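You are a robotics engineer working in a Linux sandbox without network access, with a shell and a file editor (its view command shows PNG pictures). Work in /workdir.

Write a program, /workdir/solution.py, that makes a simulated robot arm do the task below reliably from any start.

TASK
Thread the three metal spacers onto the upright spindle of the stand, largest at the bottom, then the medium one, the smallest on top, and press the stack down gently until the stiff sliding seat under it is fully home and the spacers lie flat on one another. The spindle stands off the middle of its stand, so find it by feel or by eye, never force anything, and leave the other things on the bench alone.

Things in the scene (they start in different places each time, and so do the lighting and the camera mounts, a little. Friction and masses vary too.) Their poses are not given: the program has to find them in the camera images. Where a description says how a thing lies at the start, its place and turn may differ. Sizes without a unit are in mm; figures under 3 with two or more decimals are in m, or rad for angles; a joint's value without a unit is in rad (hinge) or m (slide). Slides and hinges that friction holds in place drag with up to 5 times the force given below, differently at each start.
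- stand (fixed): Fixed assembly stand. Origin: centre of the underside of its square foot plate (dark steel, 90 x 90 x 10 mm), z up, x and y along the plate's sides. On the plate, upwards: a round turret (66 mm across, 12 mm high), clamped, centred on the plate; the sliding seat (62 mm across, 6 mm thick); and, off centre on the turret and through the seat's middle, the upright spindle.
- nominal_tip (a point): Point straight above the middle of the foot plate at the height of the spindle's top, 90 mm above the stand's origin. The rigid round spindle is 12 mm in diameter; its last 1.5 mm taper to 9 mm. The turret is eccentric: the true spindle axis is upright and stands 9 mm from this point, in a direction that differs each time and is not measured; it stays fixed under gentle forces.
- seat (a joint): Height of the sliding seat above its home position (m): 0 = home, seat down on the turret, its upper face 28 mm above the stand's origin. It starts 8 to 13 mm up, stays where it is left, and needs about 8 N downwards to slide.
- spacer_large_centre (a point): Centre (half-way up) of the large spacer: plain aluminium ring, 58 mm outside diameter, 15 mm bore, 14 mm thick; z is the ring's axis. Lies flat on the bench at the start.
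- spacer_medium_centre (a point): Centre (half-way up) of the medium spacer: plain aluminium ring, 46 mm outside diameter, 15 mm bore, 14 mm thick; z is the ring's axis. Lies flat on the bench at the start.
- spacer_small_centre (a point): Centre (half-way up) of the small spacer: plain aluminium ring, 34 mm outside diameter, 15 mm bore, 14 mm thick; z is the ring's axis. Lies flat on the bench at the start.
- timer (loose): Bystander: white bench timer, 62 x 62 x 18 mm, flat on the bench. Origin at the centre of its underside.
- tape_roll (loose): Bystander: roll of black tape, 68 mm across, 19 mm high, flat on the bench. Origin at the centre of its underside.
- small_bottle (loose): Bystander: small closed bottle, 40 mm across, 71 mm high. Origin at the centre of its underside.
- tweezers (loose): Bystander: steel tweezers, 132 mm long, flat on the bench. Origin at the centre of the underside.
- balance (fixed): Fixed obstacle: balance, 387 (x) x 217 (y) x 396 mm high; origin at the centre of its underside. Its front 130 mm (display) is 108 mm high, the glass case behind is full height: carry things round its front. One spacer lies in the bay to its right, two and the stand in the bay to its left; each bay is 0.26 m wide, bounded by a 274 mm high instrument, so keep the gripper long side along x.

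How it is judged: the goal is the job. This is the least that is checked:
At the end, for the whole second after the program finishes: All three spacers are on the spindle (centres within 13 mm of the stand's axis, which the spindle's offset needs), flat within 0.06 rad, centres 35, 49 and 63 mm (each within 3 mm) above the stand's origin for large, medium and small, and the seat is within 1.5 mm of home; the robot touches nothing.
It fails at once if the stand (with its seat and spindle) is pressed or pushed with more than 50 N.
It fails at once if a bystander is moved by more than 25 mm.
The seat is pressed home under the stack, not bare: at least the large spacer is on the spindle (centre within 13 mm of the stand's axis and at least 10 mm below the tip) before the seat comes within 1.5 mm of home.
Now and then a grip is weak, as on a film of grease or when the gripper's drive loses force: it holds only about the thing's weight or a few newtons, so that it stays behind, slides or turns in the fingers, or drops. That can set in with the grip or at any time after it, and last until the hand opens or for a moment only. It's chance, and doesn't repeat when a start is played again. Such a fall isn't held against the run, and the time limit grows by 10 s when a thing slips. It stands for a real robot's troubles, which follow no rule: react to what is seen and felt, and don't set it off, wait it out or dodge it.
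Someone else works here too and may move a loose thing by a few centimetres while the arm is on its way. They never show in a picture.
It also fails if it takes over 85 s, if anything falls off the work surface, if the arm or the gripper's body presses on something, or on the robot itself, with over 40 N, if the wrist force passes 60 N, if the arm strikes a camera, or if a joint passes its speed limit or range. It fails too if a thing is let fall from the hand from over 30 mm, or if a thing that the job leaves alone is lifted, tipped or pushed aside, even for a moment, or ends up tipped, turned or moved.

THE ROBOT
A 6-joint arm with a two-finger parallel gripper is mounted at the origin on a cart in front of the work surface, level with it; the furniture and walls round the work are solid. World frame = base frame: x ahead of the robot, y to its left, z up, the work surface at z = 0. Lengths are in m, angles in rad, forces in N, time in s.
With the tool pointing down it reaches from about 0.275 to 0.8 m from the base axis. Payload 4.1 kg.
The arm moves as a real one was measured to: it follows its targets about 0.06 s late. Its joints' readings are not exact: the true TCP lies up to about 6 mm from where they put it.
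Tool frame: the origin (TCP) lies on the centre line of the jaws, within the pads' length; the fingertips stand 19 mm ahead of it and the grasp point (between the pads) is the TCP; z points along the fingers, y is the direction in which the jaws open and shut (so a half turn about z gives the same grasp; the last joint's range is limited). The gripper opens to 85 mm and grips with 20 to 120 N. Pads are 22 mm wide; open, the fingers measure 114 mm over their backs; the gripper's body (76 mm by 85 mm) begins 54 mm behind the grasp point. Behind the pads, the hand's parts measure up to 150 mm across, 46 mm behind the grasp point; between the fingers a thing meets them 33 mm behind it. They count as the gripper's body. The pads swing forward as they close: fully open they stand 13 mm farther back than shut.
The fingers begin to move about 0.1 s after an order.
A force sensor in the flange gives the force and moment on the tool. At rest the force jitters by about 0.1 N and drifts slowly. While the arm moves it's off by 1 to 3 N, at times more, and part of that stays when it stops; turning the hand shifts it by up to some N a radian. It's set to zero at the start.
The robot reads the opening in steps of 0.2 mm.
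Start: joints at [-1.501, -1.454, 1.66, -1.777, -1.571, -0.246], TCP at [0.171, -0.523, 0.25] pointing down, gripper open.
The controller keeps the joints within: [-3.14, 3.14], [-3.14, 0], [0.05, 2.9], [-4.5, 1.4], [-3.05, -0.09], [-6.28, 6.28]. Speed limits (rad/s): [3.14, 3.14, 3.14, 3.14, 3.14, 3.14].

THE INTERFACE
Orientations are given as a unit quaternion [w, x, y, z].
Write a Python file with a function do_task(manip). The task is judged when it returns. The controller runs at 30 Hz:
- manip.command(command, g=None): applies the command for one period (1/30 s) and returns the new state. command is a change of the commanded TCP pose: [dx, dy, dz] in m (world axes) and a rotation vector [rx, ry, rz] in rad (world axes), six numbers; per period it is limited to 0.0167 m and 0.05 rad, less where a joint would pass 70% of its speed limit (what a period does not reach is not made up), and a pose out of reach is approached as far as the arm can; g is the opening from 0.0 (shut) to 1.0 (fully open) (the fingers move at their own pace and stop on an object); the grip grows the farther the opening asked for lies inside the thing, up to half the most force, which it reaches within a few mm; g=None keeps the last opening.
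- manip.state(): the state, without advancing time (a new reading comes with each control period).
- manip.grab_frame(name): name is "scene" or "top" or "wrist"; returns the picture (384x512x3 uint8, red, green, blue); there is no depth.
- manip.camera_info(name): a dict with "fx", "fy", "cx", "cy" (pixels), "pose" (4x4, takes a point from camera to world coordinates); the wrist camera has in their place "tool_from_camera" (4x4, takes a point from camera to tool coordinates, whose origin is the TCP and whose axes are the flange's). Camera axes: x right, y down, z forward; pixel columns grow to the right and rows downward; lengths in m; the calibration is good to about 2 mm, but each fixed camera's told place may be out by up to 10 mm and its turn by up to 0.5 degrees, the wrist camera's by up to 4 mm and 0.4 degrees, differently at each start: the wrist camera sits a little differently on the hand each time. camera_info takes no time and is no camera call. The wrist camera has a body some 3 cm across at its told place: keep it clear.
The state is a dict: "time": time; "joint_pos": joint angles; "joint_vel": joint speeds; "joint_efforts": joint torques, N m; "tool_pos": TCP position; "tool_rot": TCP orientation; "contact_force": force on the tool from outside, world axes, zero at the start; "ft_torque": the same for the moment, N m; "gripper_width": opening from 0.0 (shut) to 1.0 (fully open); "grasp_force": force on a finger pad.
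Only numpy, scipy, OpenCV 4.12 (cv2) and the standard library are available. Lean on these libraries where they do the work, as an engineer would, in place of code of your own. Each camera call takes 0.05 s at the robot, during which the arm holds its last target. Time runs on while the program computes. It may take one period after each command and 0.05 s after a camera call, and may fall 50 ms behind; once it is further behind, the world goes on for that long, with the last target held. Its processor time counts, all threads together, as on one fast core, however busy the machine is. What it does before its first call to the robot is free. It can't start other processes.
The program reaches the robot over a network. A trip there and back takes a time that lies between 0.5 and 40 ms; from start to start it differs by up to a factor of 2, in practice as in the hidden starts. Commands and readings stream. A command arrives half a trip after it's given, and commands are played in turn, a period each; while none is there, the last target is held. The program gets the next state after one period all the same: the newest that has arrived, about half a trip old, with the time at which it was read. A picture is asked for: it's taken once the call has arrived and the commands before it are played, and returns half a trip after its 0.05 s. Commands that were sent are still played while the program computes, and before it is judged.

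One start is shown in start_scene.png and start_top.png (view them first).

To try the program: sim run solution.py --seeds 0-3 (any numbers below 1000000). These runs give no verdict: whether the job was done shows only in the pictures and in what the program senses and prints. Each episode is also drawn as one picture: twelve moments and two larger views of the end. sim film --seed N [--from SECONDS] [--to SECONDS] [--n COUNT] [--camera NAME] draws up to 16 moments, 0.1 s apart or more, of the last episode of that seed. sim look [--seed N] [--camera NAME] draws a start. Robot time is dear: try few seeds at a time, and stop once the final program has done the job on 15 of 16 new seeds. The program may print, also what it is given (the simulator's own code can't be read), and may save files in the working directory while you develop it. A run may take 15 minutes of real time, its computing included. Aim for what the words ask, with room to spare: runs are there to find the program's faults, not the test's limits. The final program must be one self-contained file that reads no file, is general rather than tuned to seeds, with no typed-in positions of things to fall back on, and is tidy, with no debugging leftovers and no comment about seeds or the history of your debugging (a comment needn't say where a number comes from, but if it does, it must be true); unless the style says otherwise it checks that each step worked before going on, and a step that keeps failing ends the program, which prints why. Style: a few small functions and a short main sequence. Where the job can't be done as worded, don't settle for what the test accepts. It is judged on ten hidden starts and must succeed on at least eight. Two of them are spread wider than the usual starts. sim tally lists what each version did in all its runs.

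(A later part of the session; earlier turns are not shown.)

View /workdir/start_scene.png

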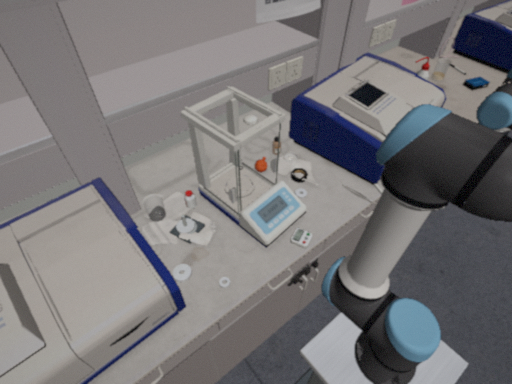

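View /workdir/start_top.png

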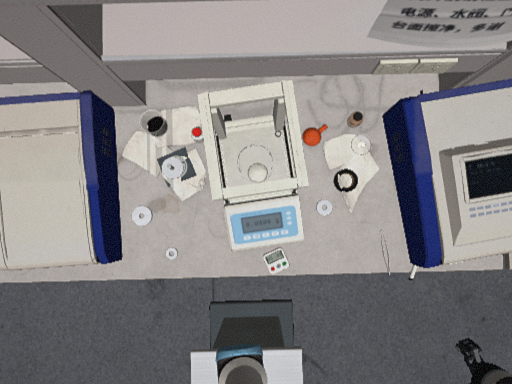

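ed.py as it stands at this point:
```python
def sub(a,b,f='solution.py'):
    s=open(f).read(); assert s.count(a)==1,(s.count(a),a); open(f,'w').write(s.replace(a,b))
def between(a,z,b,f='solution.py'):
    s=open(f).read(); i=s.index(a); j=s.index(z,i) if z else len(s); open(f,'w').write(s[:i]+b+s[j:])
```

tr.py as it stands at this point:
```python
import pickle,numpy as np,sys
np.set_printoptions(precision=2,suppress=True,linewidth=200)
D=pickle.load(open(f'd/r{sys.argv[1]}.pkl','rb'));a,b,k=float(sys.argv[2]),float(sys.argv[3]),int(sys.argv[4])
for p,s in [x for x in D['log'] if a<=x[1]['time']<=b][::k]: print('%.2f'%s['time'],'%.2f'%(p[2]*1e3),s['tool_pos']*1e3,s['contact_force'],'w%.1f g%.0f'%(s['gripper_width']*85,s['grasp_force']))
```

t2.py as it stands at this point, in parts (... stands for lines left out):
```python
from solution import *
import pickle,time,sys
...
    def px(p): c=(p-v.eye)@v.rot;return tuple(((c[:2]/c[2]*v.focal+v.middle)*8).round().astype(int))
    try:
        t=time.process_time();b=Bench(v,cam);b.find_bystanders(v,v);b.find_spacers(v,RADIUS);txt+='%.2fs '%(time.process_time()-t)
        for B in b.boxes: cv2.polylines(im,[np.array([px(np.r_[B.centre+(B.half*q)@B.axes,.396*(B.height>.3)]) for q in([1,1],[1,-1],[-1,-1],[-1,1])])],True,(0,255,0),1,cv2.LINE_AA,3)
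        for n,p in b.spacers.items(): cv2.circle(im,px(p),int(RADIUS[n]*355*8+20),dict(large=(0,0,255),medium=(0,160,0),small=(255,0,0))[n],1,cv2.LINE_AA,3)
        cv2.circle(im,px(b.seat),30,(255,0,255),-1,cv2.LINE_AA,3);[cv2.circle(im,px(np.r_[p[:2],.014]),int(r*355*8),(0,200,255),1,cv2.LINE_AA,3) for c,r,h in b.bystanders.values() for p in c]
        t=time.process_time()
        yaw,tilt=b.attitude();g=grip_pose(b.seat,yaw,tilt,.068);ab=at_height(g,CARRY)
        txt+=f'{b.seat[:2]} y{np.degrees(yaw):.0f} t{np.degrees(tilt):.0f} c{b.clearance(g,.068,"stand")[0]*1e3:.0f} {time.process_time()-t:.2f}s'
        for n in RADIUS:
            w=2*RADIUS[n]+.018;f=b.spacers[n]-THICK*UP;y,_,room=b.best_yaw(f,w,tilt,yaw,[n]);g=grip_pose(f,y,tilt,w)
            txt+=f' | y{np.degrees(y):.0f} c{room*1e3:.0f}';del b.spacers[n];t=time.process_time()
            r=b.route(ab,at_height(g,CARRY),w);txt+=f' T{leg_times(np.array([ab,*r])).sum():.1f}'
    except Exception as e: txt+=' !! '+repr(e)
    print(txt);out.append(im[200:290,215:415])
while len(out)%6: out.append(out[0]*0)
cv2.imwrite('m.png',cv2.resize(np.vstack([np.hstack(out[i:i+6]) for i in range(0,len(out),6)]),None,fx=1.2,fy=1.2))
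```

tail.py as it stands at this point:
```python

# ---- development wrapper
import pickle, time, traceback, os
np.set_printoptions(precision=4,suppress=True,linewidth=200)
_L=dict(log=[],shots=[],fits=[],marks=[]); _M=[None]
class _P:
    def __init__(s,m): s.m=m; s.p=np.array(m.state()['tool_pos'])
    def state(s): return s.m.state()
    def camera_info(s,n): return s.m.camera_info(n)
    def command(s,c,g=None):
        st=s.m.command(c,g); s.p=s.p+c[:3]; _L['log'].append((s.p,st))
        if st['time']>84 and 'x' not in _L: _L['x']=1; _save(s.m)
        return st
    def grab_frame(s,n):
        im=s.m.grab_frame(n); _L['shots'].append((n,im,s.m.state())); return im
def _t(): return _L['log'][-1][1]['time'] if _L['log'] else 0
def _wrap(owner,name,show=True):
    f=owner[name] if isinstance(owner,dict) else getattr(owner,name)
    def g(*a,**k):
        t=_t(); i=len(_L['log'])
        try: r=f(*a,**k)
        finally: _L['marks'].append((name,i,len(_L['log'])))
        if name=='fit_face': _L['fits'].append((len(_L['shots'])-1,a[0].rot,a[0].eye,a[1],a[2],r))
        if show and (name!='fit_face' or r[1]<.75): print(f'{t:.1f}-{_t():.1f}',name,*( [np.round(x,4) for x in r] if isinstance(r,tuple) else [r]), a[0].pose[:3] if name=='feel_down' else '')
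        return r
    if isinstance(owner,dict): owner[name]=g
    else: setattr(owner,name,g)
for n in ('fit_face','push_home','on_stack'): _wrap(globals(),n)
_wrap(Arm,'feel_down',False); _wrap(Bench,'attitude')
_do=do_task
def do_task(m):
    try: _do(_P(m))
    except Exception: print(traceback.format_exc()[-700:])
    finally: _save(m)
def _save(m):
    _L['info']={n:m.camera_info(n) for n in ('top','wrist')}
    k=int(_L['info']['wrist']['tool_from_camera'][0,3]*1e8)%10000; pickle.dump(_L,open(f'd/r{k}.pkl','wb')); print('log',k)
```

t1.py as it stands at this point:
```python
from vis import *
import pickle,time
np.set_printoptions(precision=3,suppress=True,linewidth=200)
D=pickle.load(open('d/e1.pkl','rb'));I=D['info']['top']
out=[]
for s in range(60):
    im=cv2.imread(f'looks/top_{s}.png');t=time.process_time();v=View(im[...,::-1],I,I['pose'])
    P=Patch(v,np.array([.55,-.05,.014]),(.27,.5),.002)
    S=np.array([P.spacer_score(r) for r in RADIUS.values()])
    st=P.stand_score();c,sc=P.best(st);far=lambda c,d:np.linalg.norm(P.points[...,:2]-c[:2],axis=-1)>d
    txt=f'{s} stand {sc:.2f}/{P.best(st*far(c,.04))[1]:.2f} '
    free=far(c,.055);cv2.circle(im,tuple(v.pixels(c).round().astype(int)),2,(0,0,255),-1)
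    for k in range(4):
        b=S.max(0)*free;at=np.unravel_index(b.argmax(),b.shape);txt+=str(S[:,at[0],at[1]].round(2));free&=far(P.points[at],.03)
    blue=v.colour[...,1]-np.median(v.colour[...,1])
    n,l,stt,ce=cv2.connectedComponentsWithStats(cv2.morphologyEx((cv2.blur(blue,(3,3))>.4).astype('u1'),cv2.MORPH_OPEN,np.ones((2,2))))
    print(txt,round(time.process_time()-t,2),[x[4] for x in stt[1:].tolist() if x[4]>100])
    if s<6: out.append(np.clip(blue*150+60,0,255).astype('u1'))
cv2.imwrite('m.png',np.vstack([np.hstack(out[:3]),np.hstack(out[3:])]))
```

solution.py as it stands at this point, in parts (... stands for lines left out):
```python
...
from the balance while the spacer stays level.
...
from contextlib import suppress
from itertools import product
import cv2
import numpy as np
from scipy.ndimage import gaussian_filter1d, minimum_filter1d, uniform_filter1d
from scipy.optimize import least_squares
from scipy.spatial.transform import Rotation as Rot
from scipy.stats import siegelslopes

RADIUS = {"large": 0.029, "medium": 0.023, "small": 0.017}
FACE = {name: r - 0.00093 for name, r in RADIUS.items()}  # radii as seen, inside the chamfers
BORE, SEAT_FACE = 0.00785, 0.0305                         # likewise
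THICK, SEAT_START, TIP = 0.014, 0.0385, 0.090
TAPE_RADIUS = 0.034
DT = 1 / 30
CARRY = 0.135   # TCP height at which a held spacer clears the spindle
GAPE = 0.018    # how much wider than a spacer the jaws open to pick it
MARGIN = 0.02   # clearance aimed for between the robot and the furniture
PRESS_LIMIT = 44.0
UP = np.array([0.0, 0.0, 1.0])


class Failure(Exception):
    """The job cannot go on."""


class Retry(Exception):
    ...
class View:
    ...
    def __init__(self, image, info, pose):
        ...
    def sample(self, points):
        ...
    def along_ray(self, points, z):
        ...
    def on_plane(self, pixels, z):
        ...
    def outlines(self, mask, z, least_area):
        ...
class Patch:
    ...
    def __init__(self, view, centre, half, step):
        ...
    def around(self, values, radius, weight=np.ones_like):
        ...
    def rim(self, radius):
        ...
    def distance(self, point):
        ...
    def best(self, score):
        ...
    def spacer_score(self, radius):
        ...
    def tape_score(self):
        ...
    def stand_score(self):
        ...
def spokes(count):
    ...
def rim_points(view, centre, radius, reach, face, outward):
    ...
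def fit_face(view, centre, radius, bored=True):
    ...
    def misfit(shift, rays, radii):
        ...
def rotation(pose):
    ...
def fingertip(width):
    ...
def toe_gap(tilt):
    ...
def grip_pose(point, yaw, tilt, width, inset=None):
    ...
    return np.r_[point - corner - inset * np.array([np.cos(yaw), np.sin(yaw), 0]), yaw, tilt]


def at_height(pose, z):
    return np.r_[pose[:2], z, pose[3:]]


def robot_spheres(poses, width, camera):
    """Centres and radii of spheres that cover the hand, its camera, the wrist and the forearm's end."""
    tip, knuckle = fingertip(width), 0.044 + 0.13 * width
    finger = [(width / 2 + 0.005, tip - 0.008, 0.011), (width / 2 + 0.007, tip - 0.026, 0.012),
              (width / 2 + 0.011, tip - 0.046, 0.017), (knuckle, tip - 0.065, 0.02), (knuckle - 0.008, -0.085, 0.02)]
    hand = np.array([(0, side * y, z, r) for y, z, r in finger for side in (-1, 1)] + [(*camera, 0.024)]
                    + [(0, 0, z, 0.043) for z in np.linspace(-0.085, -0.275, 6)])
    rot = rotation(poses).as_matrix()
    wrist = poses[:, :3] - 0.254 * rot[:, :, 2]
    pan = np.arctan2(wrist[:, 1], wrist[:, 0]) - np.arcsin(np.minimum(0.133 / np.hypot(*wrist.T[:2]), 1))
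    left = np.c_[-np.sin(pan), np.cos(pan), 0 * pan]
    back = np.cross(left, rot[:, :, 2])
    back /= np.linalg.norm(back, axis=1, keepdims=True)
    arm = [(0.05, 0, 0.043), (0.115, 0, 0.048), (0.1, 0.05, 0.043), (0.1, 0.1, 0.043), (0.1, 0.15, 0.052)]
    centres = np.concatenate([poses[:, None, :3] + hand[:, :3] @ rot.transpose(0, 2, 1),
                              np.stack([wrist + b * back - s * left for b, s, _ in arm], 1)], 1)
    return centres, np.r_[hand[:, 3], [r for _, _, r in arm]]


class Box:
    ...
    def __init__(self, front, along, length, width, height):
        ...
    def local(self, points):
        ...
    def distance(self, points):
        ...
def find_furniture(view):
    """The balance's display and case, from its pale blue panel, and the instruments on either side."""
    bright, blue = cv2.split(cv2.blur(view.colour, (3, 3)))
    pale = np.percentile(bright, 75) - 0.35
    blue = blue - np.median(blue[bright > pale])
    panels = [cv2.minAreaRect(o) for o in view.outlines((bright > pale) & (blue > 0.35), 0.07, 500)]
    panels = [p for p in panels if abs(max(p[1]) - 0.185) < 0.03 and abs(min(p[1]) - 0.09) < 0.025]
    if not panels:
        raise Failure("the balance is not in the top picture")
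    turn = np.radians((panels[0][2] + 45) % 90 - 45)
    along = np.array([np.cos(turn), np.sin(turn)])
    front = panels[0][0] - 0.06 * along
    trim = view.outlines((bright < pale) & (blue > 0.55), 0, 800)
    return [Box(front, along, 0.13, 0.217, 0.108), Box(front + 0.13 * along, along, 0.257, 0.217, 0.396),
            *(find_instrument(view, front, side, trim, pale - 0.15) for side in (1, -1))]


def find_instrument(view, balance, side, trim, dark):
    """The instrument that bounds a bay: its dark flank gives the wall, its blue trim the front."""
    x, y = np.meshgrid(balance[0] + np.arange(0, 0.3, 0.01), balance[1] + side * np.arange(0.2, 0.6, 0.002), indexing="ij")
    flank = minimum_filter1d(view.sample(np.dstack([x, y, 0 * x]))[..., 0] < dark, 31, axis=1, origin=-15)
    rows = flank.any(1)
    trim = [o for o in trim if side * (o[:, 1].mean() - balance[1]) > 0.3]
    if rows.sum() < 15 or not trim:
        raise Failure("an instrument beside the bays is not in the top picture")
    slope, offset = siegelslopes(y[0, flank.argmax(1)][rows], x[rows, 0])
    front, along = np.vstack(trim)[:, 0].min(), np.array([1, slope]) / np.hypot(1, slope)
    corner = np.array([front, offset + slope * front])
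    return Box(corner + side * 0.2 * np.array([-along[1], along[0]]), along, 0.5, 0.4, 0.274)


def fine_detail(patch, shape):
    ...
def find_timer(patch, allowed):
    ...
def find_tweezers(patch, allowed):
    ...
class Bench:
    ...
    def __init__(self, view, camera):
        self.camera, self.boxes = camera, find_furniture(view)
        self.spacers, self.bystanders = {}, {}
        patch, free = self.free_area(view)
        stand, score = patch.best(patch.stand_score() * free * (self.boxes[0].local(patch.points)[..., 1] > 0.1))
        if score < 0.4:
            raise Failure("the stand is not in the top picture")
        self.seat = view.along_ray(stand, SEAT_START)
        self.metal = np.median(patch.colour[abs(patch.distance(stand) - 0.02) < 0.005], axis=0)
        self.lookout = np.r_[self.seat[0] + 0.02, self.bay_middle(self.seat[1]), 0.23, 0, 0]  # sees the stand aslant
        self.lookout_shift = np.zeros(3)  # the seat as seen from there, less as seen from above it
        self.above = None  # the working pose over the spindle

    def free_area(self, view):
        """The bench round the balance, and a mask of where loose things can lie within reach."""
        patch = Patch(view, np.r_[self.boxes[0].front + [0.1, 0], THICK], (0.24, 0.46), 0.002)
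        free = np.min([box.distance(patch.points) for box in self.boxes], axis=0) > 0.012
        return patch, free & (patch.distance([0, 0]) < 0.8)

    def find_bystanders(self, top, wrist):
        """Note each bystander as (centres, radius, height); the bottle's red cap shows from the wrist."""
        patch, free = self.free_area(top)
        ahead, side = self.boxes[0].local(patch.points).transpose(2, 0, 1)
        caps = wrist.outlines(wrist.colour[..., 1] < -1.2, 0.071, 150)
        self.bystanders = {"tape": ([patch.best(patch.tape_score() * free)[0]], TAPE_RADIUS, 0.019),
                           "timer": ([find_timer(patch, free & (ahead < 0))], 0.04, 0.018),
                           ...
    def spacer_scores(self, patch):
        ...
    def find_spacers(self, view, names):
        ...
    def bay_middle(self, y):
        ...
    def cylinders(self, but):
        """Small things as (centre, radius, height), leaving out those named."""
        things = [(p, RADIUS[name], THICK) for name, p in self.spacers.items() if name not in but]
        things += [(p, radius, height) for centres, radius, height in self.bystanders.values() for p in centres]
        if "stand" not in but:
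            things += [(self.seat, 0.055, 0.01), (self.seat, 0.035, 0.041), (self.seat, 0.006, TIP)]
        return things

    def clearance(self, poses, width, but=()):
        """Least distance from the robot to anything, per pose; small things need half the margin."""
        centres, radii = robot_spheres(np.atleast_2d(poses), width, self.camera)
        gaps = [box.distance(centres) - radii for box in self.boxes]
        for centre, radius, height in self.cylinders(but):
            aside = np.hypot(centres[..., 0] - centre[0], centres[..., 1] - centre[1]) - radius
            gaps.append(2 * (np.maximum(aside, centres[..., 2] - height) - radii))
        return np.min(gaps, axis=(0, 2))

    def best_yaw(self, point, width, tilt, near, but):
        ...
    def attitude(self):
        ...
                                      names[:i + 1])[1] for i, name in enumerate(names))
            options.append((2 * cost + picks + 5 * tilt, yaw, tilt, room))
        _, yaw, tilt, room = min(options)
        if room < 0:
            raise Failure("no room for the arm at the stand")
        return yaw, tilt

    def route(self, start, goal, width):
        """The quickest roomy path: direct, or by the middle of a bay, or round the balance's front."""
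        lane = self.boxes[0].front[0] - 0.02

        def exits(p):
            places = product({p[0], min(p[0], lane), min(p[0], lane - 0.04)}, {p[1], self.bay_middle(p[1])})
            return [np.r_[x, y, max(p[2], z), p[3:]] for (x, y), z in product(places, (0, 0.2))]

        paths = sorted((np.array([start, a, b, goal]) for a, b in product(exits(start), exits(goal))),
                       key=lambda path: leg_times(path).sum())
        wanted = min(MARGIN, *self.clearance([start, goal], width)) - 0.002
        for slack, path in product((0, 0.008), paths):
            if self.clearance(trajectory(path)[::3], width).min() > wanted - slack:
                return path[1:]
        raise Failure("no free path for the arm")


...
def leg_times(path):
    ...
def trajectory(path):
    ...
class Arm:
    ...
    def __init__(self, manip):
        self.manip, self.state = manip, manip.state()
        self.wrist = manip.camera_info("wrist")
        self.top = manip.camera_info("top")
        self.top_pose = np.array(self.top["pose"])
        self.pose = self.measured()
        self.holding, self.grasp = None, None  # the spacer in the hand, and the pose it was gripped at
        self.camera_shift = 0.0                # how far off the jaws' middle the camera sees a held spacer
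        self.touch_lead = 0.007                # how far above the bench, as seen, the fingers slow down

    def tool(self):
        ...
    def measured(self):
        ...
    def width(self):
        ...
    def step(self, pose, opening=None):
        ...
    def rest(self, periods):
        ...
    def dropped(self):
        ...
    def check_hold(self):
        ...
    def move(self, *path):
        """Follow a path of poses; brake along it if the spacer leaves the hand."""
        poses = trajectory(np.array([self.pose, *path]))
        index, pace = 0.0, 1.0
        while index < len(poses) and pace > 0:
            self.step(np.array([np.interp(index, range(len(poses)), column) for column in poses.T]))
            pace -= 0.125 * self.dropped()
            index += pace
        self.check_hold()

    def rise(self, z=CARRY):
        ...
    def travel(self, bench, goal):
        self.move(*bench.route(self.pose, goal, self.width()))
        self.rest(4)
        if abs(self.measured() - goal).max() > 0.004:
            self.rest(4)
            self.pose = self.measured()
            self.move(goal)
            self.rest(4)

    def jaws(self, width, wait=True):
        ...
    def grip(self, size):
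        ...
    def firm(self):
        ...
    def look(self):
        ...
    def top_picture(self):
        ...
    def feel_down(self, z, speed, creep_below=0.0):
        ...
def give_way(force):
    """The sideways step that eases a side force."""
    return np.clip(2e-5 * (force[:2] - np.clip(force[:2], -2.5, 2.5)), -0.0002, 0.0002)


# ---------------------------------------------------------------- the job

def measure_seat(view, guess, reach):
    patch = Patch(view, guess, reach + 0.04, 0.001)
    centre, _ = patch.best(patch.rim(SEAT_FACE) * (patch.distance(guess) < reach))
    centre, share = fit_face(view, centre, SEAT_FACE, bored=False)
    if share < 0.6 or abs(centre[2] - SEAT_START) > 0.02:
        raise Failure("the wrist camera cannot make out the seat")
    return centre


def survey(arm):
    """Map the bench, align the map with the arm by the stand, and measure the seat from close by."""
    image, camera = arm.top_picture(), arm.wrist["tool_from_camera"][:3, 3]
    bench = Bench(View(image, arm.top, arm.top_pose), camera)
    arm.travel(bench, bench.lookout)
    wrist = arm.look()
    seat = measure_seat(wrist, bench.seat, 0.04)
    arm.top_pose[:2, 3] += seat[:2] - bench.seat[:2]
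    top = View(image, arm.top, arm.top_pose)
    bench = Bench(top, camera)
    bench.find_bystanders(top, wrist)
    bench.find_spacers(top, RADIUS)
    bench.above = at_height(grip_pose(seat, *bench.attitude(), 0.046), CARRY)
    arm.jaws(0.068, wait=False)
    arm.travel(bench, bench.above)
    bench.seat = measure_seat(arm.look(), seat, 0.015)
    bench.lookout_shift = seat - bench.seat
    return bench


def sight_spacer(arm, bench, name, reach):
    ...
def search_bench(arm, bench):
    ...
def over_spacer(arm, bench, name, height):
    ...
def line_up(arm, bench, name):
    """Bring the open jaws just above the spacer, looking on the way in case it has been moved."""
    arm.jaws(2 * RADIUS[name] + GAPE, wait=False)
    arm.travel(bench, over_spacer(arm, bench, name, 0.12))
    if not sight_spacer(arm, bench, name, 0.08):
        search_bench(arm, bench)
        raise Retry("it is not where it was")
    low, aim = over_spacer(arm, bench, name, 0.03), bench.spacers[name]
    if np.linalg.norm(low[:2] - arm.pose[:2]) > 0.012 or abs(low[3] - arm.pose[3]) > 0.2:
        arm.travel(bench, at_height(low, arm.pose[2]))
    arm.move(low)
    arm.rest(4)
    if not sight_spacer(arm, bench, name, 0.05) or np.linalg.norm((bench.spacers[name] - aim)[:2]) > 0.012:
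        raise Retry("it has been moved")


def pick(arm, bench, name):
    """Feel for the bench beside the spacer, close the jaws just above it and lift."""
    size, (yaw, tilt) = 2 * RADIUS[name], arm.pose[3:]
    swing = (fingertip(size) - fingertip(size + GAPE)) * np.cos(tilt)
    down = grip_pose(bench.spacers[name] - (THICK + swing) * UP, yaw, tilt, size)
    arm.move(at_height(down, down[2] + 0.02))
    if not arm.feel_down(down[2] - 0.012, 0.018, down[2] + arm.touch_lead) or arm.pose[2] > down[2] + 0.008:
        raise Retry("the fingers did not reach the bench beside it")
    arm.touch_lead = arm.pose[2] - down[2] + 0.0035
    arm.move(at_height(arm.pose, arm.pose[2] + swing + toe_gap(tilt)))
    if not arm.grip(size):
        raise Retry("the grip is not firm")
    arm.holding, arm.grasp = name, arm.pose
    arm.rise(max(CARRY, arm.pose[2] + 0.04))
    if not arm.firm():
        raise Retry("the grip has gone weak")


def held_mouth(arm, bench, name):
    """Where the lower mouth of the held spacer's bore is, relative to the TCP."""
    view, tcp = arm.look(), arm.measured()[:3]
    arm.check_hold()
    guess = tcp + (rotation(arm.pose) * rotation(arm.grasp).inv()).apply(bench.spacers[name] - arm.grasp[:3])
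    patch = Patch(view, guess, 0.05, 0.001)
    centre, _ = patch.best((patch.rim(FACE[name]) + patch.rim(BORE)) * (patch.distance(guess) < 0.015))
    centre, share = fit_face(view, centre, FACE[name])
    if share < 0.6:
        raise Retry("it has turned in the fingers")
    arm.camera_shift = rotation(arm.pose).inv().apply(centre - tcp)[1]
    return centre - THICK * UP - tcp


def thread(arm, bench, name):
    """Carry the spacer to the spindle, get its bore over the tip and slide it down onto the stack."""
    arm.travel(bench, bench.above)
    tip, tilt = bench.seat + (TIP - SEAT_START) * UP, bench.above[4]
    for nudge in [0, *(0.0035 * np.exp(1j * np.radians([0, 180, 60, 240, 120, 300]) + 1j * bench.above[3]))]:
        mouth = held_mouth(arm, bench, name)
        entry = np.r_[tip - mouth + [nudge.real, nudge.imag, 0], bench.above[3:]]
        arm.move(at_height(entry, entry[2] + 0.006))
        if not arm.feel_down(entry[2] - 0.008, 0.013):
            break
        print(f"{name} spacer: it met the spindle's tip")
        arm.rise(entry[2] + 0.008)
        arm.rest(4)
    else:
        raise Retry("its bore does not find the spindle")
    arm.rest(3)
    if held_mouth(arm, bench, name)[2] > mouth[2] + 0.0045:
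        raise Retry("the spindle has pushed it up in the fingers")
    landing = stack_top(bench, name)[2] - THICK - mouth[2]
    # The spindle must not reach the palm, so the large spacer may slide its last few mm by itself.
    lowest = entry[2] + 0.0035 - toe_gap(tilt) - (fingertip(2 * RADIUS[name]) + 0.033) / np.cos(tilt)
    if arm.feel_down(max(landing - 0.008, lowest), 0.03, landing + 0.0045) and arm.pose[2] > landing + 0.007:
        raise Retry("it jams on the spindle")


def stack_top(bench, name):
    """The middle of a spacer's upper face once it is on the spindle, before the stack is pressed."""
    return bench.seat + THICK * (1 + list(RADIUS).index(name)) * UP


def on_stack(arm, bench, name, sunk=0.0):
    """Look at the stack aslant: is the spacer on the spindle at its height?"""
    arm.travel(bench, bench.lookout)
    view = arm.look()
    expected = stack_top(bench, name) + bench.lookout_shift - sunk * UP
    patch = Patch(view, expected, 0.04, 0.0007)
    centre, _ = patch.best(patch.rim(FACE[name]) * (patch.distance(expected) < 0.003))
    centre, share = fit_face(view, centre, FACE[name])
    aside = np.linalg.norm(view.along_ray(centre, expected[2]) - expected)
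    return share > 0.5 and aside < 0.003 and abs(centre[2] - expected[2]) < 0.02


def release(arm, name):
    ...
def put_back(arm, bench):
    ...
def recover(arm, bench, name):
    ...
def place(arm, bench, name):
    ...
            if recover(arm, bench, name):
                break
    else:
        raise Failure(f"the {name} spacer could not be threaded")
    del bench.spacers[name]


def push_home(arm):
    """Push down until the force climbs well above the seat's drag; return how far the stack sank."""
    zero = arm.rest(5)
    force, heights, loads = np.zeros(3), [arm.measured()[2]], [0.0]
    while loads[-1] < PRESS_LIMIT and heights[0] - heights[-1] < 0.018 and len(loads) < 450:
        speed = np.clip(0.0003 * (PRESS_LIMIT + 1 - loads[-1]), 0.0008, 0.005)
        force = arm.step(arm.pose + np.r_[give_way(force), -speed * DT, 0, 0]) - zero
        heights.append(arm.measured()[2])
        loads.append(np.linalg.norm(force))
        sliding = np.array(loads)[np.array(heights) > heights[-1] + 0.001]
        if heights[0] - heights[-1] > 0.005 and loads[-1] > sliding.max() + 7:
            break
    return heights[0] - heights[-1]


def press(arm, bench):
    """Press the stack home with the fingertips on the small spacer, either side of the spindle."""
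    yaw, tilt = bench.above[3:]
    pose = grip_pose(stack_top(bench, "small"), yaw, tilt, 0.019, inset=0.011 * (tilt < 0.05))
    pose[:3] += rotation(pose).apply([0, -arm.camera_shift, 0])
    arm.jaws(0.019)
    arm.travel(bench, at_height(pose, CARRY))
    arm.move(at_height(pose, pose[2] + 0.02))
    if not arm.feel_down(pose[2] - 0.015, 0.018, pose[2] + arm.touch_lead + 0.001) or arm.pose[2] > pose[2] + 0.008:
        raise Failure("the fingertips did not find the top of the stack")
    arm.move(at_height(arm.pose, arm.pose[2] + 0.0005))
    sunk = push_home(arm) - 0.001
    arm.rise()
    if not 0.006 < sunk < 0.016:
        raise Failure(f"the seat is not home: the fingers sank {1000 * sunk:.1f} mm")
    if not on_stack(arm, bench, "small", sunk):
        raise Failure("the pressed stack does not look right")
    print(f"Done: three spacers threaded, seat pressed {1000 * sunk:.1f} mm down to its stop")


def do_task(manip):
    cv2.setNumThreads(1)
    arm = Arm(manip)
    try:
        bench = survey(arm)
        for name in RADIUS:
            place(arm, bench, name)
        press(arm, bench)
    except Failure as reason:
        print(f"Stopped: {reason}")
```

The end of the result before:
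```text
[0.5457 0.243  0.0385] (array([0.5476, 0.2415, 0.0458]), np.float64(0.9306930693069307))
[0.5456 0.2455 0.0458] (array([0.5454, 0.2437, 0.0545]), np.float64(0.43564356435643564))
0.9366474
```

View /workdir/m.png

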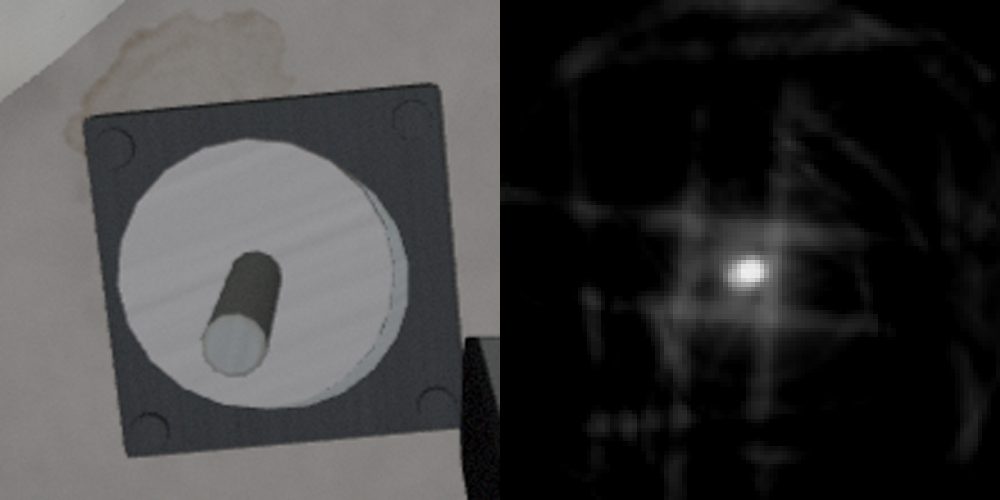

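```bash
cd /workdir; python3 - <<'E'
from ed import *
between("def measure_seat","def survey",'''def measure_stand(view, guess, reach):
    """The middle of the seat, and a point on the line of sight to the middle of the spindle's top."""
    patch = Patch(view, guess, reach + 0.04, 0.001)
    seat, seat_score = patch.best(patch.rim(SEAT_FACE) * (patch.distance(guess) < reach))
    fitted, share = fit_face(view, seat, SEAT_FACE, bored=False)
    seat = fitted if share > 0.8 else seat  # from some sides the turret's rim merges with the seat's
    top, shoulder = (Patch(view, seat + (TIP - SEAT_START - taper) * UP, 0.016, 0.0003) for taper in (0, 0.0015))
    score = (top.rim(0.0045) + shoulder.rim(0.006)) / 2 * (top.distance(seat) < 0.007)
    if seat_score < 0.5 or score.max() < 0.3:
        raise Failure("the wrist camera cannot make out the seat and the spindle")
    return seat, np.average(top.points, (0, 1), np.maximum(score - 0.9 * score.max(), 0)[..., None] * np.ones(3))


''')
E
cat > t5.py <<'E'
from solution import *
import pickle,glob
np.set_printoptions(precision=2,suppress=True,linewidth=200);out=[]
for f in sorted(glob.glob('d/r*.pkl')):
    D=pickle.load(open(f,'rb'));K=D['info']['wrist'];F=D['fits'];row=[]
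    zs=[x[5][0][2] for x in F if x[5][0][2]<.03][1::2] or [F[0][5][0][2]-.0245]
    if f=='d/r0.pkl': zs=[.0173]
    txt=f
    for k in (0,1):
        j,rot,eye,g,r,res=F[k];T=np.eye(4);T[:3,:3]=rot;T[:3,3]=eye;v=View(D['shots'][j][1],K,T)
        seat,tip=measure_stand(v,g,.015);t=v.along_ray(tip,zs[0]+.076)
        top, sh = (Patch(v, tip - taper * UP, 0.016, 0.0003) for taper in (0, 0.0015));sc=((top.rim(.0045)+sh.rim(.006))/2).max()
        txt+=f' {(t-seat)*1e3} {sc:.2f}'
        c=(tip-eye)@rot;p=c[:2]/c[2]*v.focal+v.middle
        im=cv2.resize(cv2.getRectSubPix(D['shots'][j][1][...,::-1].copy(),(48,48),tuple(p)),(144,144),interpolation=2);cv2.circle(im,(72,72),1,(0,0,255),-1);row.append(im)
    print(txt,np.array(zs)*1e3);out.append(np.vstack(row))
cv2.imwrite('m.png',np.hstack(out))
E
python3 t5.py
```

View /workdir/m.png

```text
d/r0.pkl [-0.28  0.02 48.06] 0.69 [-0.07 -0.32 49.82] 0.80 [17.3]
d/r1.pkl [-0.49 -0.02 49.31] 0.62 [ 0.    0.53 51.38] 0.84 [15.45]
d/r2.pkl [ 0.23  0.03 51.33] 0.64 [ 0.27 -0.18 51.88] 0.74 [14.64 14.77 15.61]
d/r3.pkl [ 0.08  0.29 51.41] 0.54 [ 0.75  0.2  52.36] 0.69 [14.06 13.95 14.16]
d/r4.pkl [-0.45  0.   49.45] 0.64 [-0.04  0.51 51.59] 0.84 [15.56 15.31 14.92 14.83]
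d/r5836.pkl [ 1.25 -0.36 51.5 ] 0.58 [ 2.05 -1.03 51.5 ] 0.69 [21.31]
d/r6273.pkl [-0.03  0.43 50.68] 0.55 [ 0.33 -0.14 51.5 ] 0.80 [12.97 13.01 13.37 14.14]
d/r6529.pkl [ 0.11  0.01 53.5 ] 0.44 [ 0.27 -0.43 53.67] 0.40 [16.56 17.01 16.91]
d/r7005.pkl [-0.53  0.59 48.85] 0.69 [-0.1   0.13 50.35] 0.85 [15.2  15.66 15.45]
d/r9062.pkl [-0.73  0.21 46.73] 0.50 [ 0.44  0.24 47.76] 0.65 [17.16 17.53 16.44 16.59]
```

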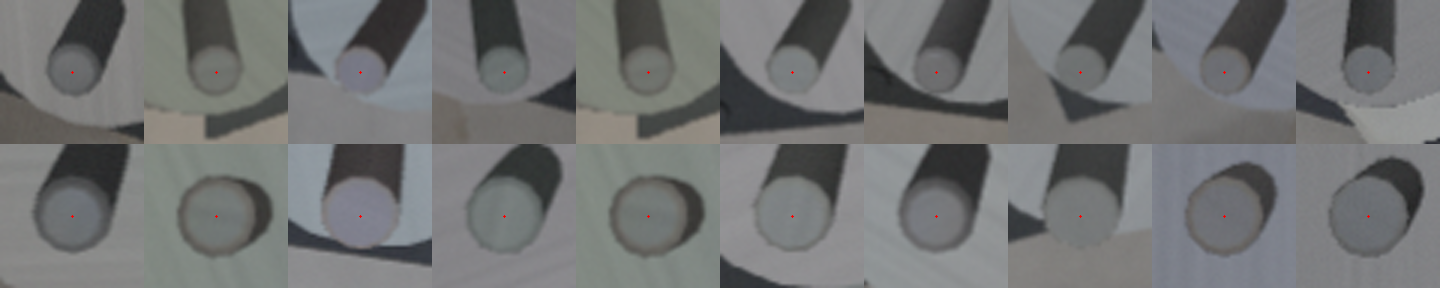

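```bash
cd /workdir; python3 - <<'E'
from ed import *
sub("score.max() < 0.3","score.max() < 0.2")
sub("    return seat, np.average(top.points, (0, 1), np.maximum(score - 0.9 * score.max(), 0)[..., None] * np.ones(3))","    return seat, top.points[score > 0.92 * score.max()].mean(0)")
sub("THICK, SEAT_START, TIP = 0.014, 0.0385, 0.090","THICK = 0.014\nSEAT_HOME, SEAT_START, TIP = 0.028, 0.0385, 0.090         # heights; the seat starts within 2.5 mm of this")
between("        self.lookout_shift = np","\n    def free_area",'''        self.above = None    # the working pose over the spindle
        self.sightings = {}  # the view and the line of sight to the spindle's top, from each of those poses
        self.levels = {}     # the bench's height as the wrist camera measured it at each spacer

    def tip(self, seen_from="above"):
        """The middle of the spindle's top."""
        view, point = self.sightings[seen_from]
        return view.along_ray(point, np.median(list(self.levels.values())) + TIP)

    def stack_top(self, name, home=False, seen_from="above"):
        """The middle of a spacer's upper face on the spindle, with the seat still up or at home."""
        tip = self.tip(seen_from)
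        seat = SEAT_HOME if home else np.clip(self.seat[2] - tip[2] + TIP, SEAT_START - 0.0025, SEAT_START + 0.0025)
        return tip + (seat + THICK * (1 + list(RADIUS).index(name)) - TIP) * UP
''')
sub("    seat = measure_seat(wrist, bench.seat, 0.04)","    seat, far_tip = measure_stand(wrist, bench.seat, 0.04)")
between("    bench.seat = measure_seat","    return bench",'''    close = arm.look()
    bench.seat, tip = measure_stand(close, seat, 0.015)
    bench.sightings = {"lookout": (wrist, far_tip), "above": (close, tip)}
''')
sub('''        raise Retry("it has been moved")
''','''        raise Retry("it has been moved")
    bench.levels.setdefault(name, bench.spacers[name][2] - THICK)
''')
sub("bench.seat + (TIP - SEAT_START) * UP, bench.above[4]","bench.tip(), bench.above[4]")
sub("landing = stack_top(bench, name)","landing = bench.stack_top(name)")
between("def stack_top(bench","def on_stack","")
sub("name, sunk=0.0)","name, home=False)")
sub("stack_top(bench, name) + bench.lookout_shift - sunk * UP",'bench.stack_top(name, home, "lookout")')
sub("share > 0.5 and aside","share > 0.4 and aside")
sub('''    if share < 0.6:
        raise Retry("it has turned''','''    if share < 0.55:
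        raise Retry("it has turned''')
sub("        self.touch_lead = 0.007                # how far above the bench, as seen, the fingers slow down\n","        self.touch_errors = []                 # how much higher the bench was felt than seen\n")
sub("    if not arm.feel_down(down[2] - 0.012, 0.018, down[2] + arm.touch_lead)","    lead = np.median(arm.touch_errors) + 0.0035 if arm.touch_errors else 0.007\n    if not arm.feel_down(down[2] - 0.012, 0.018, down[2] + lead)")
sub("arm.touch_lead = arm.pose[2] - down[2] + 0.0035","arm.touch_errors.append(arm.pose[2] - down[2])")
between("def push_home","def do_task",'''def push_home(arm, home):
    """Push down until, near the home height, the force climbs well above the seat's drag."""
    zero = arm.rest(5)
    force, heights, loads = np.zeros(3), [arm.measured()[2]], [0.0]
    while loads[-1] < PRESS_LIMIT and heights[-1] > home - 0.006 and len(loads) < 450:
        speed = np.clip(0.0003 * (PRESS_LIMIT + 1 - loads[-1]), 0.0008, 0.005)
        force = arm.step(arm.pose + np.r_[give_way(force), -speed * DT, 0, 0]) - zero
        heights.append(arm.measured()[2])
        loads.append(np.linalg.norm(force))
        drag = np.array(loads)[np.array(heights) > heights[-1] + 0.001].max(initial=0)
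        if heights[-1] < home + 0.002 and loads[-1] > drag + 7:
            break
    return heights[-1], loads[-1]


def press(arm, bench):
    """Press the stack home with the fingertips on the small spacer, either side of the spindle."""
    yaw, tilt = bench.above[3:]
    top = bench.stack_top("small")
    pose = grip_pose(top, yaw, tilt, 0.019, inset=0.011 if tilt == 0 else 0.0)
    pose[:3] += rotation(pose).apply([0, -arm.camera_shift, 0]) + np.median(arm.touch_errors) * UP
    home = pose[2] + bench.stack_top("small", home=True)[2] - top[2]
    arm.jaws(0.019)
    arm.move(at_height(pose, CARRY - 0.005), at_height(pose, pose[2] + 0.02))
    if not arm.feel_down(home - 0.004, 0.018, pose[2] + 0.0045) or arm.pose[2] > pose[2] + 0.006:
        raise Failure("the fingertips did not find the top of the stack")
    arm.move(at_height(arm.pose, arm.pose[2] + 0.0005))
    stop, load = push_home(arm, home)
    arm.rise()
    if abs(stop - home) > 0.004:
        raise Failure(f"the press ended {1000 * (stop - home):+.1f} mm from home at {load:.0f} N")
    print(f"Seat pressed to its stop with {load:.0f} N, {1000 * (stop - home):+.1f} mm from the expected height")


''')
sub('''        press(arm, bench)
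''','''        press(arm, bench)
        if arm.state["time"] > TIME_LIMIT - 5:
            print("Done, with no time left for a last look at the stack")
        elif on_stack(arm, bench, "small", home=True):
            print("Done")
        else:
            raise Failure("the pressed stack does not look right")
''')
sub("PRESS_LIMIT = 44.0\n","PRESS_LIMIT = 44.0\nTIME_LIMIT = 85.0\n")
# wrist/pan helper, carried spacer, joint rate
sub("def robot_spheres(poses, width, camera):",'''def wrist_and_pan(poses):
    """The middle of the arm's wrist and the angle of its first joint."""
    wrist = poses[:, :3] + rotation(poses).apply([0, 0, -0.254])
    return wrist, np.arctan2(wrist[:, 1], wrist[:, 0]) - np.arcsin(np.minimum(0.133 / np.hypot(*wrist.T[:2]), 1))


def robot_spheres(poses, width, camera, loaded):''')
between("    wrist = poses[:, :3] - 0.254","    left = np.c_","    wrist, pan = wrist_and_pan(poses)\n")
sub('''np.linspace(-0.085, -0.275, 6)])
''','''np.linspace(-0.085, -0.275, 6)]
                    + [(side * (width / 2 - 0.01), 0, tip - 0.005, 0.014) for side in (-1, 1) if loaded])
''')
sub("cover the hand, its camera, the wrist and the forearm's end","cover the hand, its camera and load, and the wrist")
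sub("poses, width, but=()):","poses, width, but=(), loaded=False):")
sub("width, self.camera)","width, self.camera, loaded)")
sub("def route(self, start, goal, width):","def route(self, start, goal, width, loaded):")
sub("[start, goal], width))","[start, goal], width, loaded=loaded))")
sub("[::3], width)","[::3], width, loaded=loaded)")
sub("goal, self.width()))","goal, self.width(), self.holding is not None))")
sub("        index, pace = 0.0, 1.0\n","""        pan = wrist_and_pan(poses)[1]
        joint_rate = abs(np.diff([pan, poses[:, 3] - pan])).max() / DT
        index, pace = 0.0, 1 / max(1, joint_rate / 1.8)
""")
sub("CARRY),w)","CARRY),w-.02,True)","t2.py")
sub("{leg_times(np.array([ab,*r])).sum():.1f}","{leg_times(np.array([ab,*r])).sum():.1f}/{time.process_time()-t:.2f}","t2.py")
sub("_wrap(Arm,'feel_down',False);","_wrap(Arm,'feel_down',False); _wrap(globals(),'search_bench'); _wrap(globals(),'recover');","tail.py")
sub("r[1]<.75","r[1]<.72","tail.py")
E
OMP_NUM_THREADS=1 python3 t2.py 0 60 | grep -E '!!|c-|c[0-9] |c1[0-4] |^0 |T3'; cat solution.py tail.py > dev.py; sim run dev.py --seeds 101,104,105,106
```

```bash
cd /workdir; for s in $(seq 300 379); do f=$(sim look --seed $s --camera top | awk '{print $2}'); mv $f looks/top_$s.png; done; sed -i 's/im\[200:290,215:415\]/im[130:290,100:430]/; s/fx=1.2,fy=1.2/fx=.8,fy=.8,interpolation=3/' t2.py; OMP_NUM_THREADS=1 python3 t2.py 300 378 | grep -E '!!|c-|c[0-9] |c1[0-4] |T3'
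```

View /workdir/m.png

```text
0 0.37s [0.598 0.242] y-80 t15 c19 0.08s | y-90 c38 T0.5/0.00 | y-90 c53 T1.8/0.02 | y-90 c54 T0.4/0.00
29 0.38s [0.568 0.159] y90 t0 c37 0.08s | y90 c24 T0.3/0.00 | y-90 c37 T2.3/0.00 | y-90 c26 T3.0/0.03
47 0.40s [0.605 0.189] y-50 t20 c23 0.09s | y-90 c36 T0.6/0.00 | y90 c35 T1.8/0.00 | y10 c9 T1.6/0.01
seed 101: ran (51.45 s, 0.62 s of it while the program computed)
  peaks (forces smoothed over 0.04 s; joint_speed as a share of its limit): {'wrist_N': 18.39, 'joint_speed': 0.46}
  printed:
    3.2-3.2 attitude -1.5708 0.1745 
    5.5-5.5 fit_face [0.5453 0.2437 0.0546] 0.4554 
    44.7-47.8 push_home 0.0906 17.9504 
    Seat pressed to its stop with 18 N, -0.0 mm from the expected height
    50.1-50.1 fit_face [0.5491 0.2412 0.079 ] 0.6582 
    48.3-50.1 on_stack True 
    Done
    log 5836
seed 104: ran (63.7 s, 0.62 s of it while the program computed)
  peaks (forces smoothed over 0.04 s; joint_speed as a share of its limit): {'wrist_N': 17.56, 'joint_speed': 0.45}
  printed:
    3.4-3.4 attitude 1.2217 0.3491 
    medium spacer: it slipped from the hand
    25.6-26.6 recover False 
    medium spacer: it slipped from the hand
    31.9-32.9 recover False 
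    57.0-60.1 push_home 0.0907 17.5699 
    Seat pressed to its stop with 18 N, -0.2 mm from the expected height
    62.3-62.3 fit_face [0.6087 0.2448 0.079 ] 0.6835 
    60.6-62.3 on_stack True 
    Done
    log 6586
seed 105: ran (54.52 s, 0.67 s of it while the program computed)
  peaks (forces smoothed over 0.04 s; joint_speed as a share of its limit): {'wrist_N': 18.12, 'joint_speed': 0.47}; upsets: ['spacer_large was moved 29 mm at 7.3 s']
  printed:
    3.3-3.3 attitude -1.5708 0.0 
    48.5-50.9 push_home 0.0898 18.1316 
    Seat pressed to its stop with 18 N, +0.3 mm from the expected height
    53.1-53.1 fit_face [0.5645 0.277  0.0778] 0.6582 
    51.4-53.1 on_stack True 
    Done
    log 5910
seed 106: ran (54.48 s, 0.54 s of it while the program computed)
  peaks (forces smoothed over 0.04 s; joint_speed as a share of its limit): {'wrist_N': 17.38, 'joint_speed': 0.47}
  printed:
    3.4-3.4 attitude -1.2217 0.4363 
    48.4-50.9 push_home 0.0909 17.2885 
    Seat pressed to its stop with 17 N, -0.2 mm from the expected height
    53.2-53.2 fit_face [0.6105 0.1828 0.0881] 0.5696 
    51.4-53.2 on_stack True 
    Done
    log 6858
seed 101 drawn, picture: /workdir/pics/film_21_101.png
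seed 104 drawn, picture: /workdir/pics/film_21_104.png
seed 105 drawn, picture: /workdir/pics/film_21_105.png
seed 106 drawn, picture: /workdir/pics/film_21_106.png
4 run
```

```text
327 0.36s [0.671 0.195] y30 t25 c24 0.08s | y-110 c18 T3.0/0.04 | y90 c31 T0.9/0.00 | y90 c55 T1.0/0.00
333 0.43s [0.579 0.295] y80 t20 c21 0.09s | y-90 c79 T3.0/0.03 | y90 c24 T0.4/0.00 | y90 c52 T0.5/0.00
358  !! Failure('an instrument beside the bays is not in the top picture')
362 0.43s [0.691 0.148] y-20 t35 c13 0.08s | y-90 c37 T0.9/0.00 | y90 c24 T2.3/0.02 | y90 c27 T1.5/0.00
370 0.45s [0.673 0.138] y-30 t35 c13 0.09s | y-50 c29 T0.6/0.00 | y-80 c22 T1.9/0.03 | y90 c29 T1.7/0.00
```

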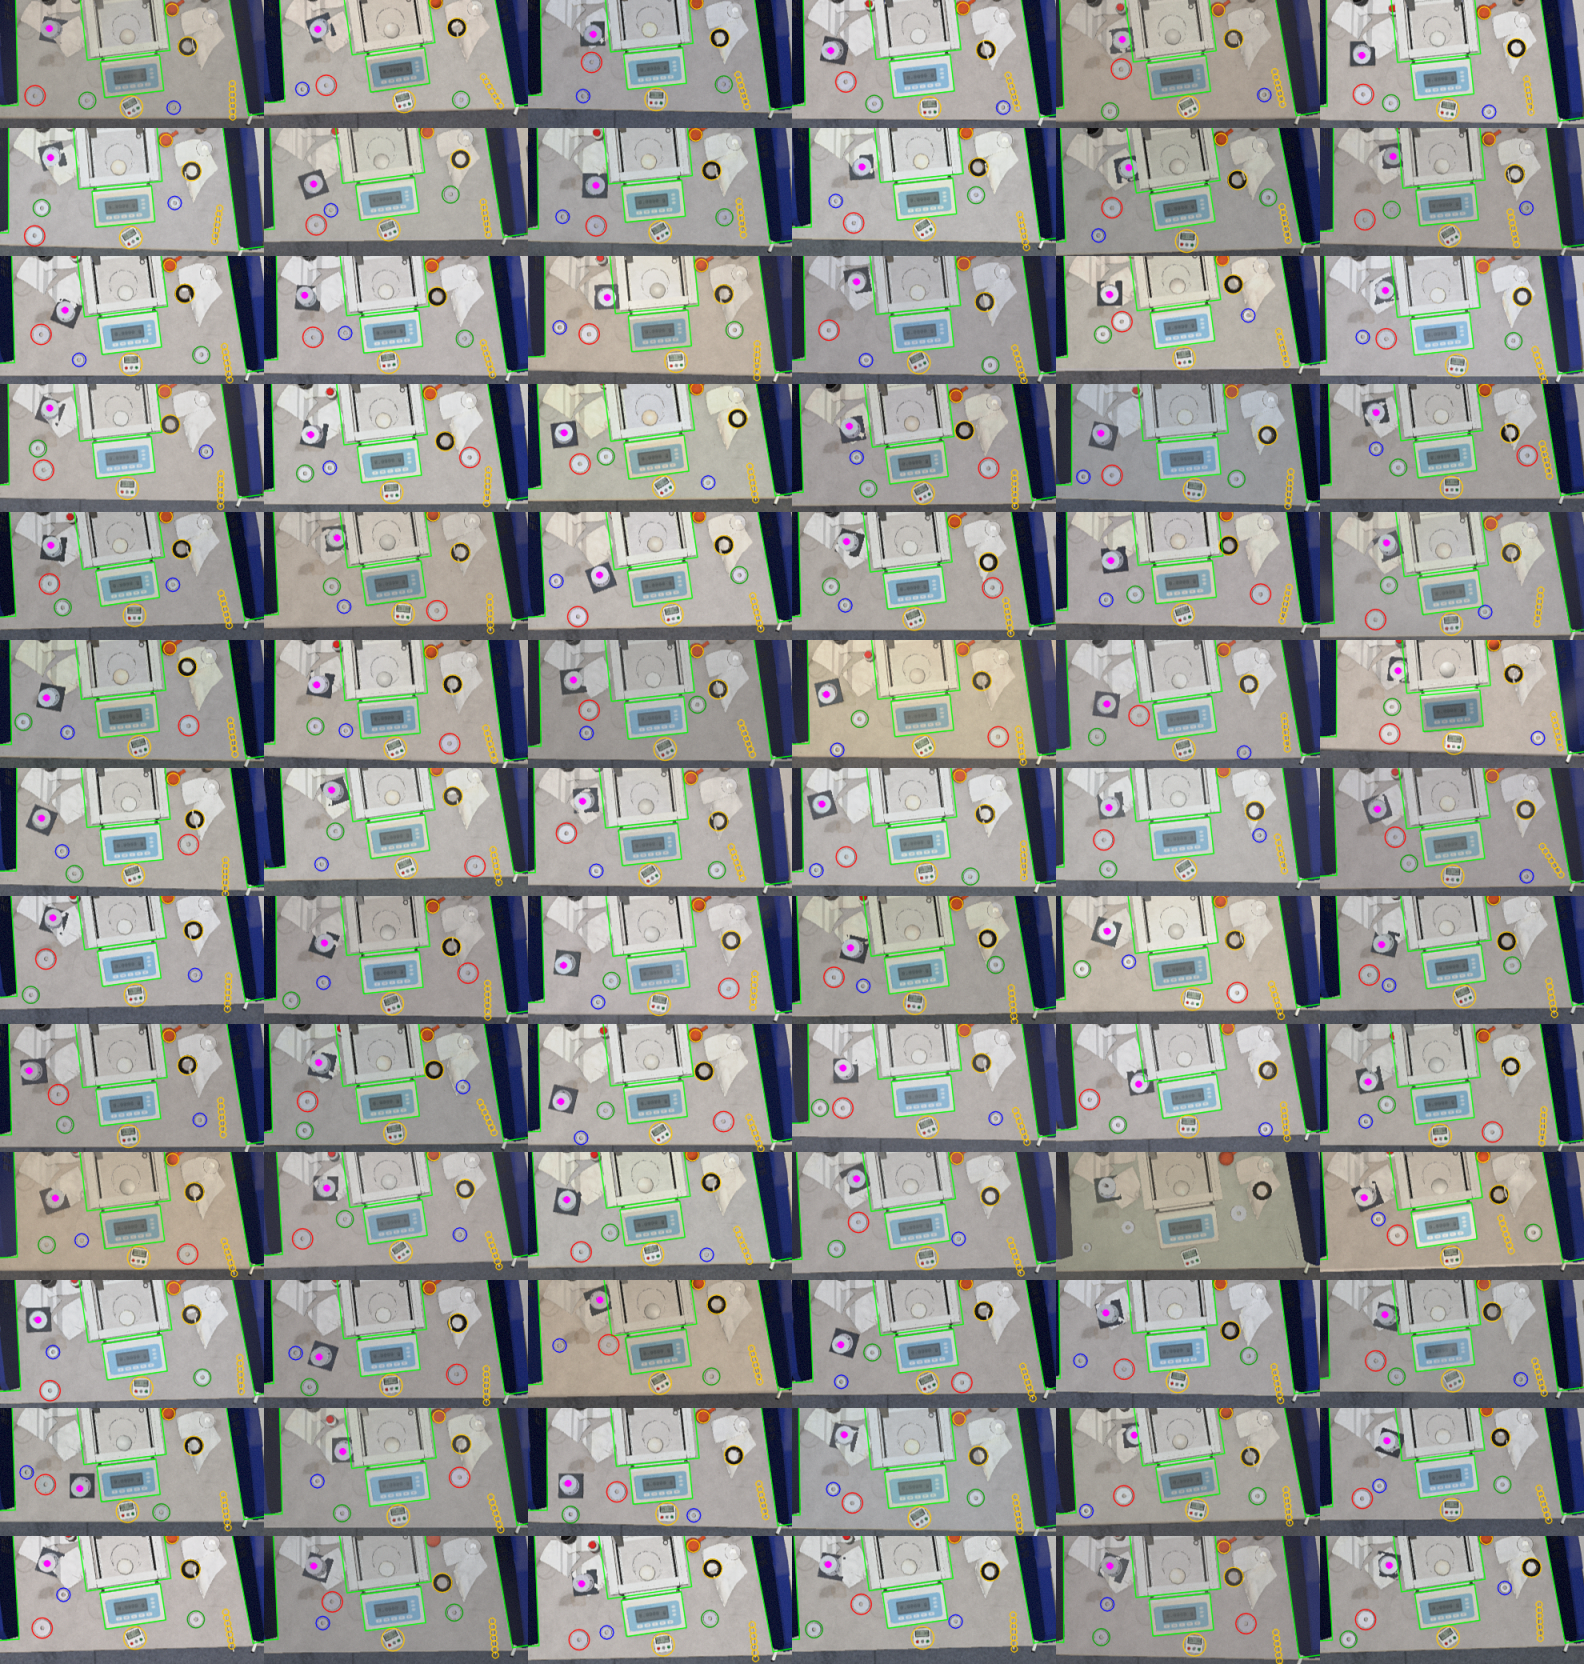

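```bash
cd /workdir; python3 - <<'E'
from ed import *
between("    pale = np.percentile(bright, 75)","    panels = [p for p",'''    pale = np.percentile(bright, 75)
    blue = blue - np.median(blue[bright > pale - 0.35])
    panels = [cv2.minAreaRect(outline) for dimmer, bluer in product((0.35, 0.55), (0.35, 0.2))
              for outline in view.outlines((bright > pale - dimmer) & (blue > bluer), 0.07, 500)]
''')
sub("(bright < pale) & (blue > 0.55), 0, 800","(bright < pale - 0.3) & (blue > min(0.55, np.percentile(blue, 96))), 0, 500")
sub("trim, pale - 0.15)","trim, (pale + np.percentile(bright, 10)) / 2 - 0.05)")
sub("    front, along = np.vstack(trim)[:, 0].min(), np.array([1, slope]) / np.hypot(1, slope)\n","    front = np.clip(np.vstack(trim)[:, 0].min(), balance[0] - 0.1, balance[0] - 0.03)\n    along = np.array([1, slope]) / np.hypot(1, slope)\n")
E
cat > t6.py <<'E'
from solution import *
import pickle,sys
from multiprocessing import Pool
cv2.setNumThreads(1)
np.set_printoptions(precision=3,suppress=True,linewidth=220)
D=pickle.load(open('d/e1.pkl','rb'));I=D['info']['top'];cam=D['info']['wrist']['tool_from_camera'][:3,3]
def run(im):
    try:
        v=View(im,I,I['pose']);b=Bench(v,cam);b.find_bystanders(v,v);b.find_spacers(v,RADIUS);f=b.boxes[0].front
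        P=np.array([[*(f+[x,0]),0.1] for x in (0,.25)])
        return np.r_[f,b.seat[:2],*[b.spacers[n][:2] for n in RADIUS],b.boxes[2].distance(P),b.boxes[3].distance(P),b.boxes[0].axes[0,1]/5]
    except Failure as e: return str(e)
def one(s):
    im=cv2.imread(f'looks/top_{s}.png')[...,::-1].astype('f');a=run(im)
    for n,j in (('dim',im*.55+12),('bright',np.minimum(im*1.2,255)),('cast',np.minimum(im*[1.08,1,.85],255))):
        b=run(j)
        if isinstance(a,str) or isinstance(b,str): print(s,n,a if isinstance(a,str) else '',b if isinstance(b,str) else '')
        elif abs(a-b).max()>.008: print(s,n,a-b)
    return a
R=np.array([r for r in Pool(4).map(one,[*range(60),*range(300,380)]) if not isinstance(r,str)]);print(len(R),R.min(0)[10:],R.max(0)[10:])
E
OMP_NUM_THREADS=1 python3 t6.py; python3 tr.py 6586 24.6 25.8 2;echo; python3 tr.py 6586 30.9 32.1 2
```

```text
49 bright [-0.    -0.    -0.     0.002 -0.184 -0.468 -0.    -0.    -0.    -0.     0.002  0.     0.     0.     0.001]
358 dim  an instrument beside the bays is not in the top picture
140 [0.407 0.408 0.385 0.346 0.014] [0.427 0.438 0.402 0.374 0.026]
24.60 21.46 [475.12 214.6   21.49] [-2.3   1.23  0.33] w49.3 g0
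24.67 21.46 [475.12 214.59  21.49] [-2.22  1.1   0.46] w47.2 g0
24.73 21.46 [475.12 214.58  21.49] [-2.24  1.11  0.39] w45.3 g0
24.80 21.46 [475.26 214.62  21.66] [-2.86  0.66  4.52] w43.6 g29
24.87 21.46 [475.43 214.64  21.86] [-3.46  0.24  7.05] w42.7 g60
24.93 21.46 [475.43 214.64  21.86] [-3.15  0.49  6.41] w42.7 g60
25.00 21.46 [475.41 214.65  21.84] [-2.53  1.08  5.28] w42.7 g61
25.07 21.46 [475.35 214.61  21.76] [-2.53  0.97 -0.14] w44.0 g21
25.13 22.94 [475.08 214.58  21.71] [-2.34  1.04 -0.38] w44.5 g2
25.20 28.50 [474.93 214.57  23.74] [-2.5   1.45 -1.78] w44.5 g2
25.27 38.50 [474.85 214.55  29.86] [-2.79  1.03 -1.5 ] w44.5 g1
25.33 52.94 [474.8  214.55  40.46] [-2.46  1.46 -1.32] w39.7 g0
25.40 70.26 [474.86 214.56  55.55] [-2.81  1.11 -0.12] w29.4 g0
25.47 83.90 [475.18 214.58  72.33] [-2.74  1.83  1.39] w18.7 g0
25.53 92.36 [475.46 214.63  85.55] [-2.05  1.38  1.54] w7.9 g0
25.60 95.80 [475.5  214.64  93.4 ] [-2.08  0.55  1.86] w0.3 g0
25.67 95.80 [475.47 214.64  96.18] [-2.74  1.36  0.9 ] w0.0 g0
25.73 95.80 [475.27 214.61  96.17] [-2.66  1.24 -0.09] w2.4 g0
25.80 95.80 [475.16 214.59  95.93] [-2.64  1.24 -0.14] w12.0 g0

30.90 21.38 [475.34 214.6   21.43] [-2.6   1.03  0.03] w49.3 g0
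30.97 21.38 [475.36 214.58  21.42] [-2.8   1.09  0.04] w47.2 g0
31.03 21.38 [475.34 214.6   21.42] [-2.69  1.16  0.1 ] w45.3 g0
31.10 21.38 [475.49 214.62  21.58] [-3.32  0.74  4.04] w43.6 g29
31.17 21.38 [475.65 214.63  21.78] [-3.79  0.06  6.65] w42.7 g60
31.23 21.38 [475.65 214.64  21.79] [-3.57  0.56  5.93] w42.7 g60
31.30 21.38 [475.64 214.65  21.76] [-3.04  0.65  5.16] w42.7 g60
31.37 21.38 [475.57 214.62  21.69] [-2.94  1.03 -0.83] w44.0 g21
31.43 22.86 [475.28 214.57  21.61] [-2.88  1.06 -1.6 ] w44.5 g6
31.50 28.42 [475.13 214.56  23.66] [-2.17  0.9  -1.94] w44.5 g4
31.57 38.42 [475.02 214.55  29.74] [-2.28  0.87 -1.61] w44.5 g2
31.63 52.86 [475.04 214.57  40.41] [-1.87  1.4  -0.97] w37.8 g0
31.70 67.77 [475.17 214.54  54.99] [-2.29  1.94  0.31] w27.3 g0
31.77 78.88 [475.48 214.61  69.54] [-2.64  1.6   1.56] w16.7 g0
31.83 85.04 [475.66 214.64  80.21] [-2.53  1.41  1.45] w6.0 g0
31.90 86.26 [475.7  214.64  85.73] [-2.66  1.66  1.17] w0.2 g0
31.97 86.26 [475.61 214.61  86.74] [-2.75  1.27  0.32] w0.0 g0
32.03 86.26 [475.45 214.6   86.52] [-2.86  1.35 -0.22] w7.1 g0
32.10 86.26 [475.36 214.6   86.36] [-2.67  0.92 -0.  ] w17.0 g0
```

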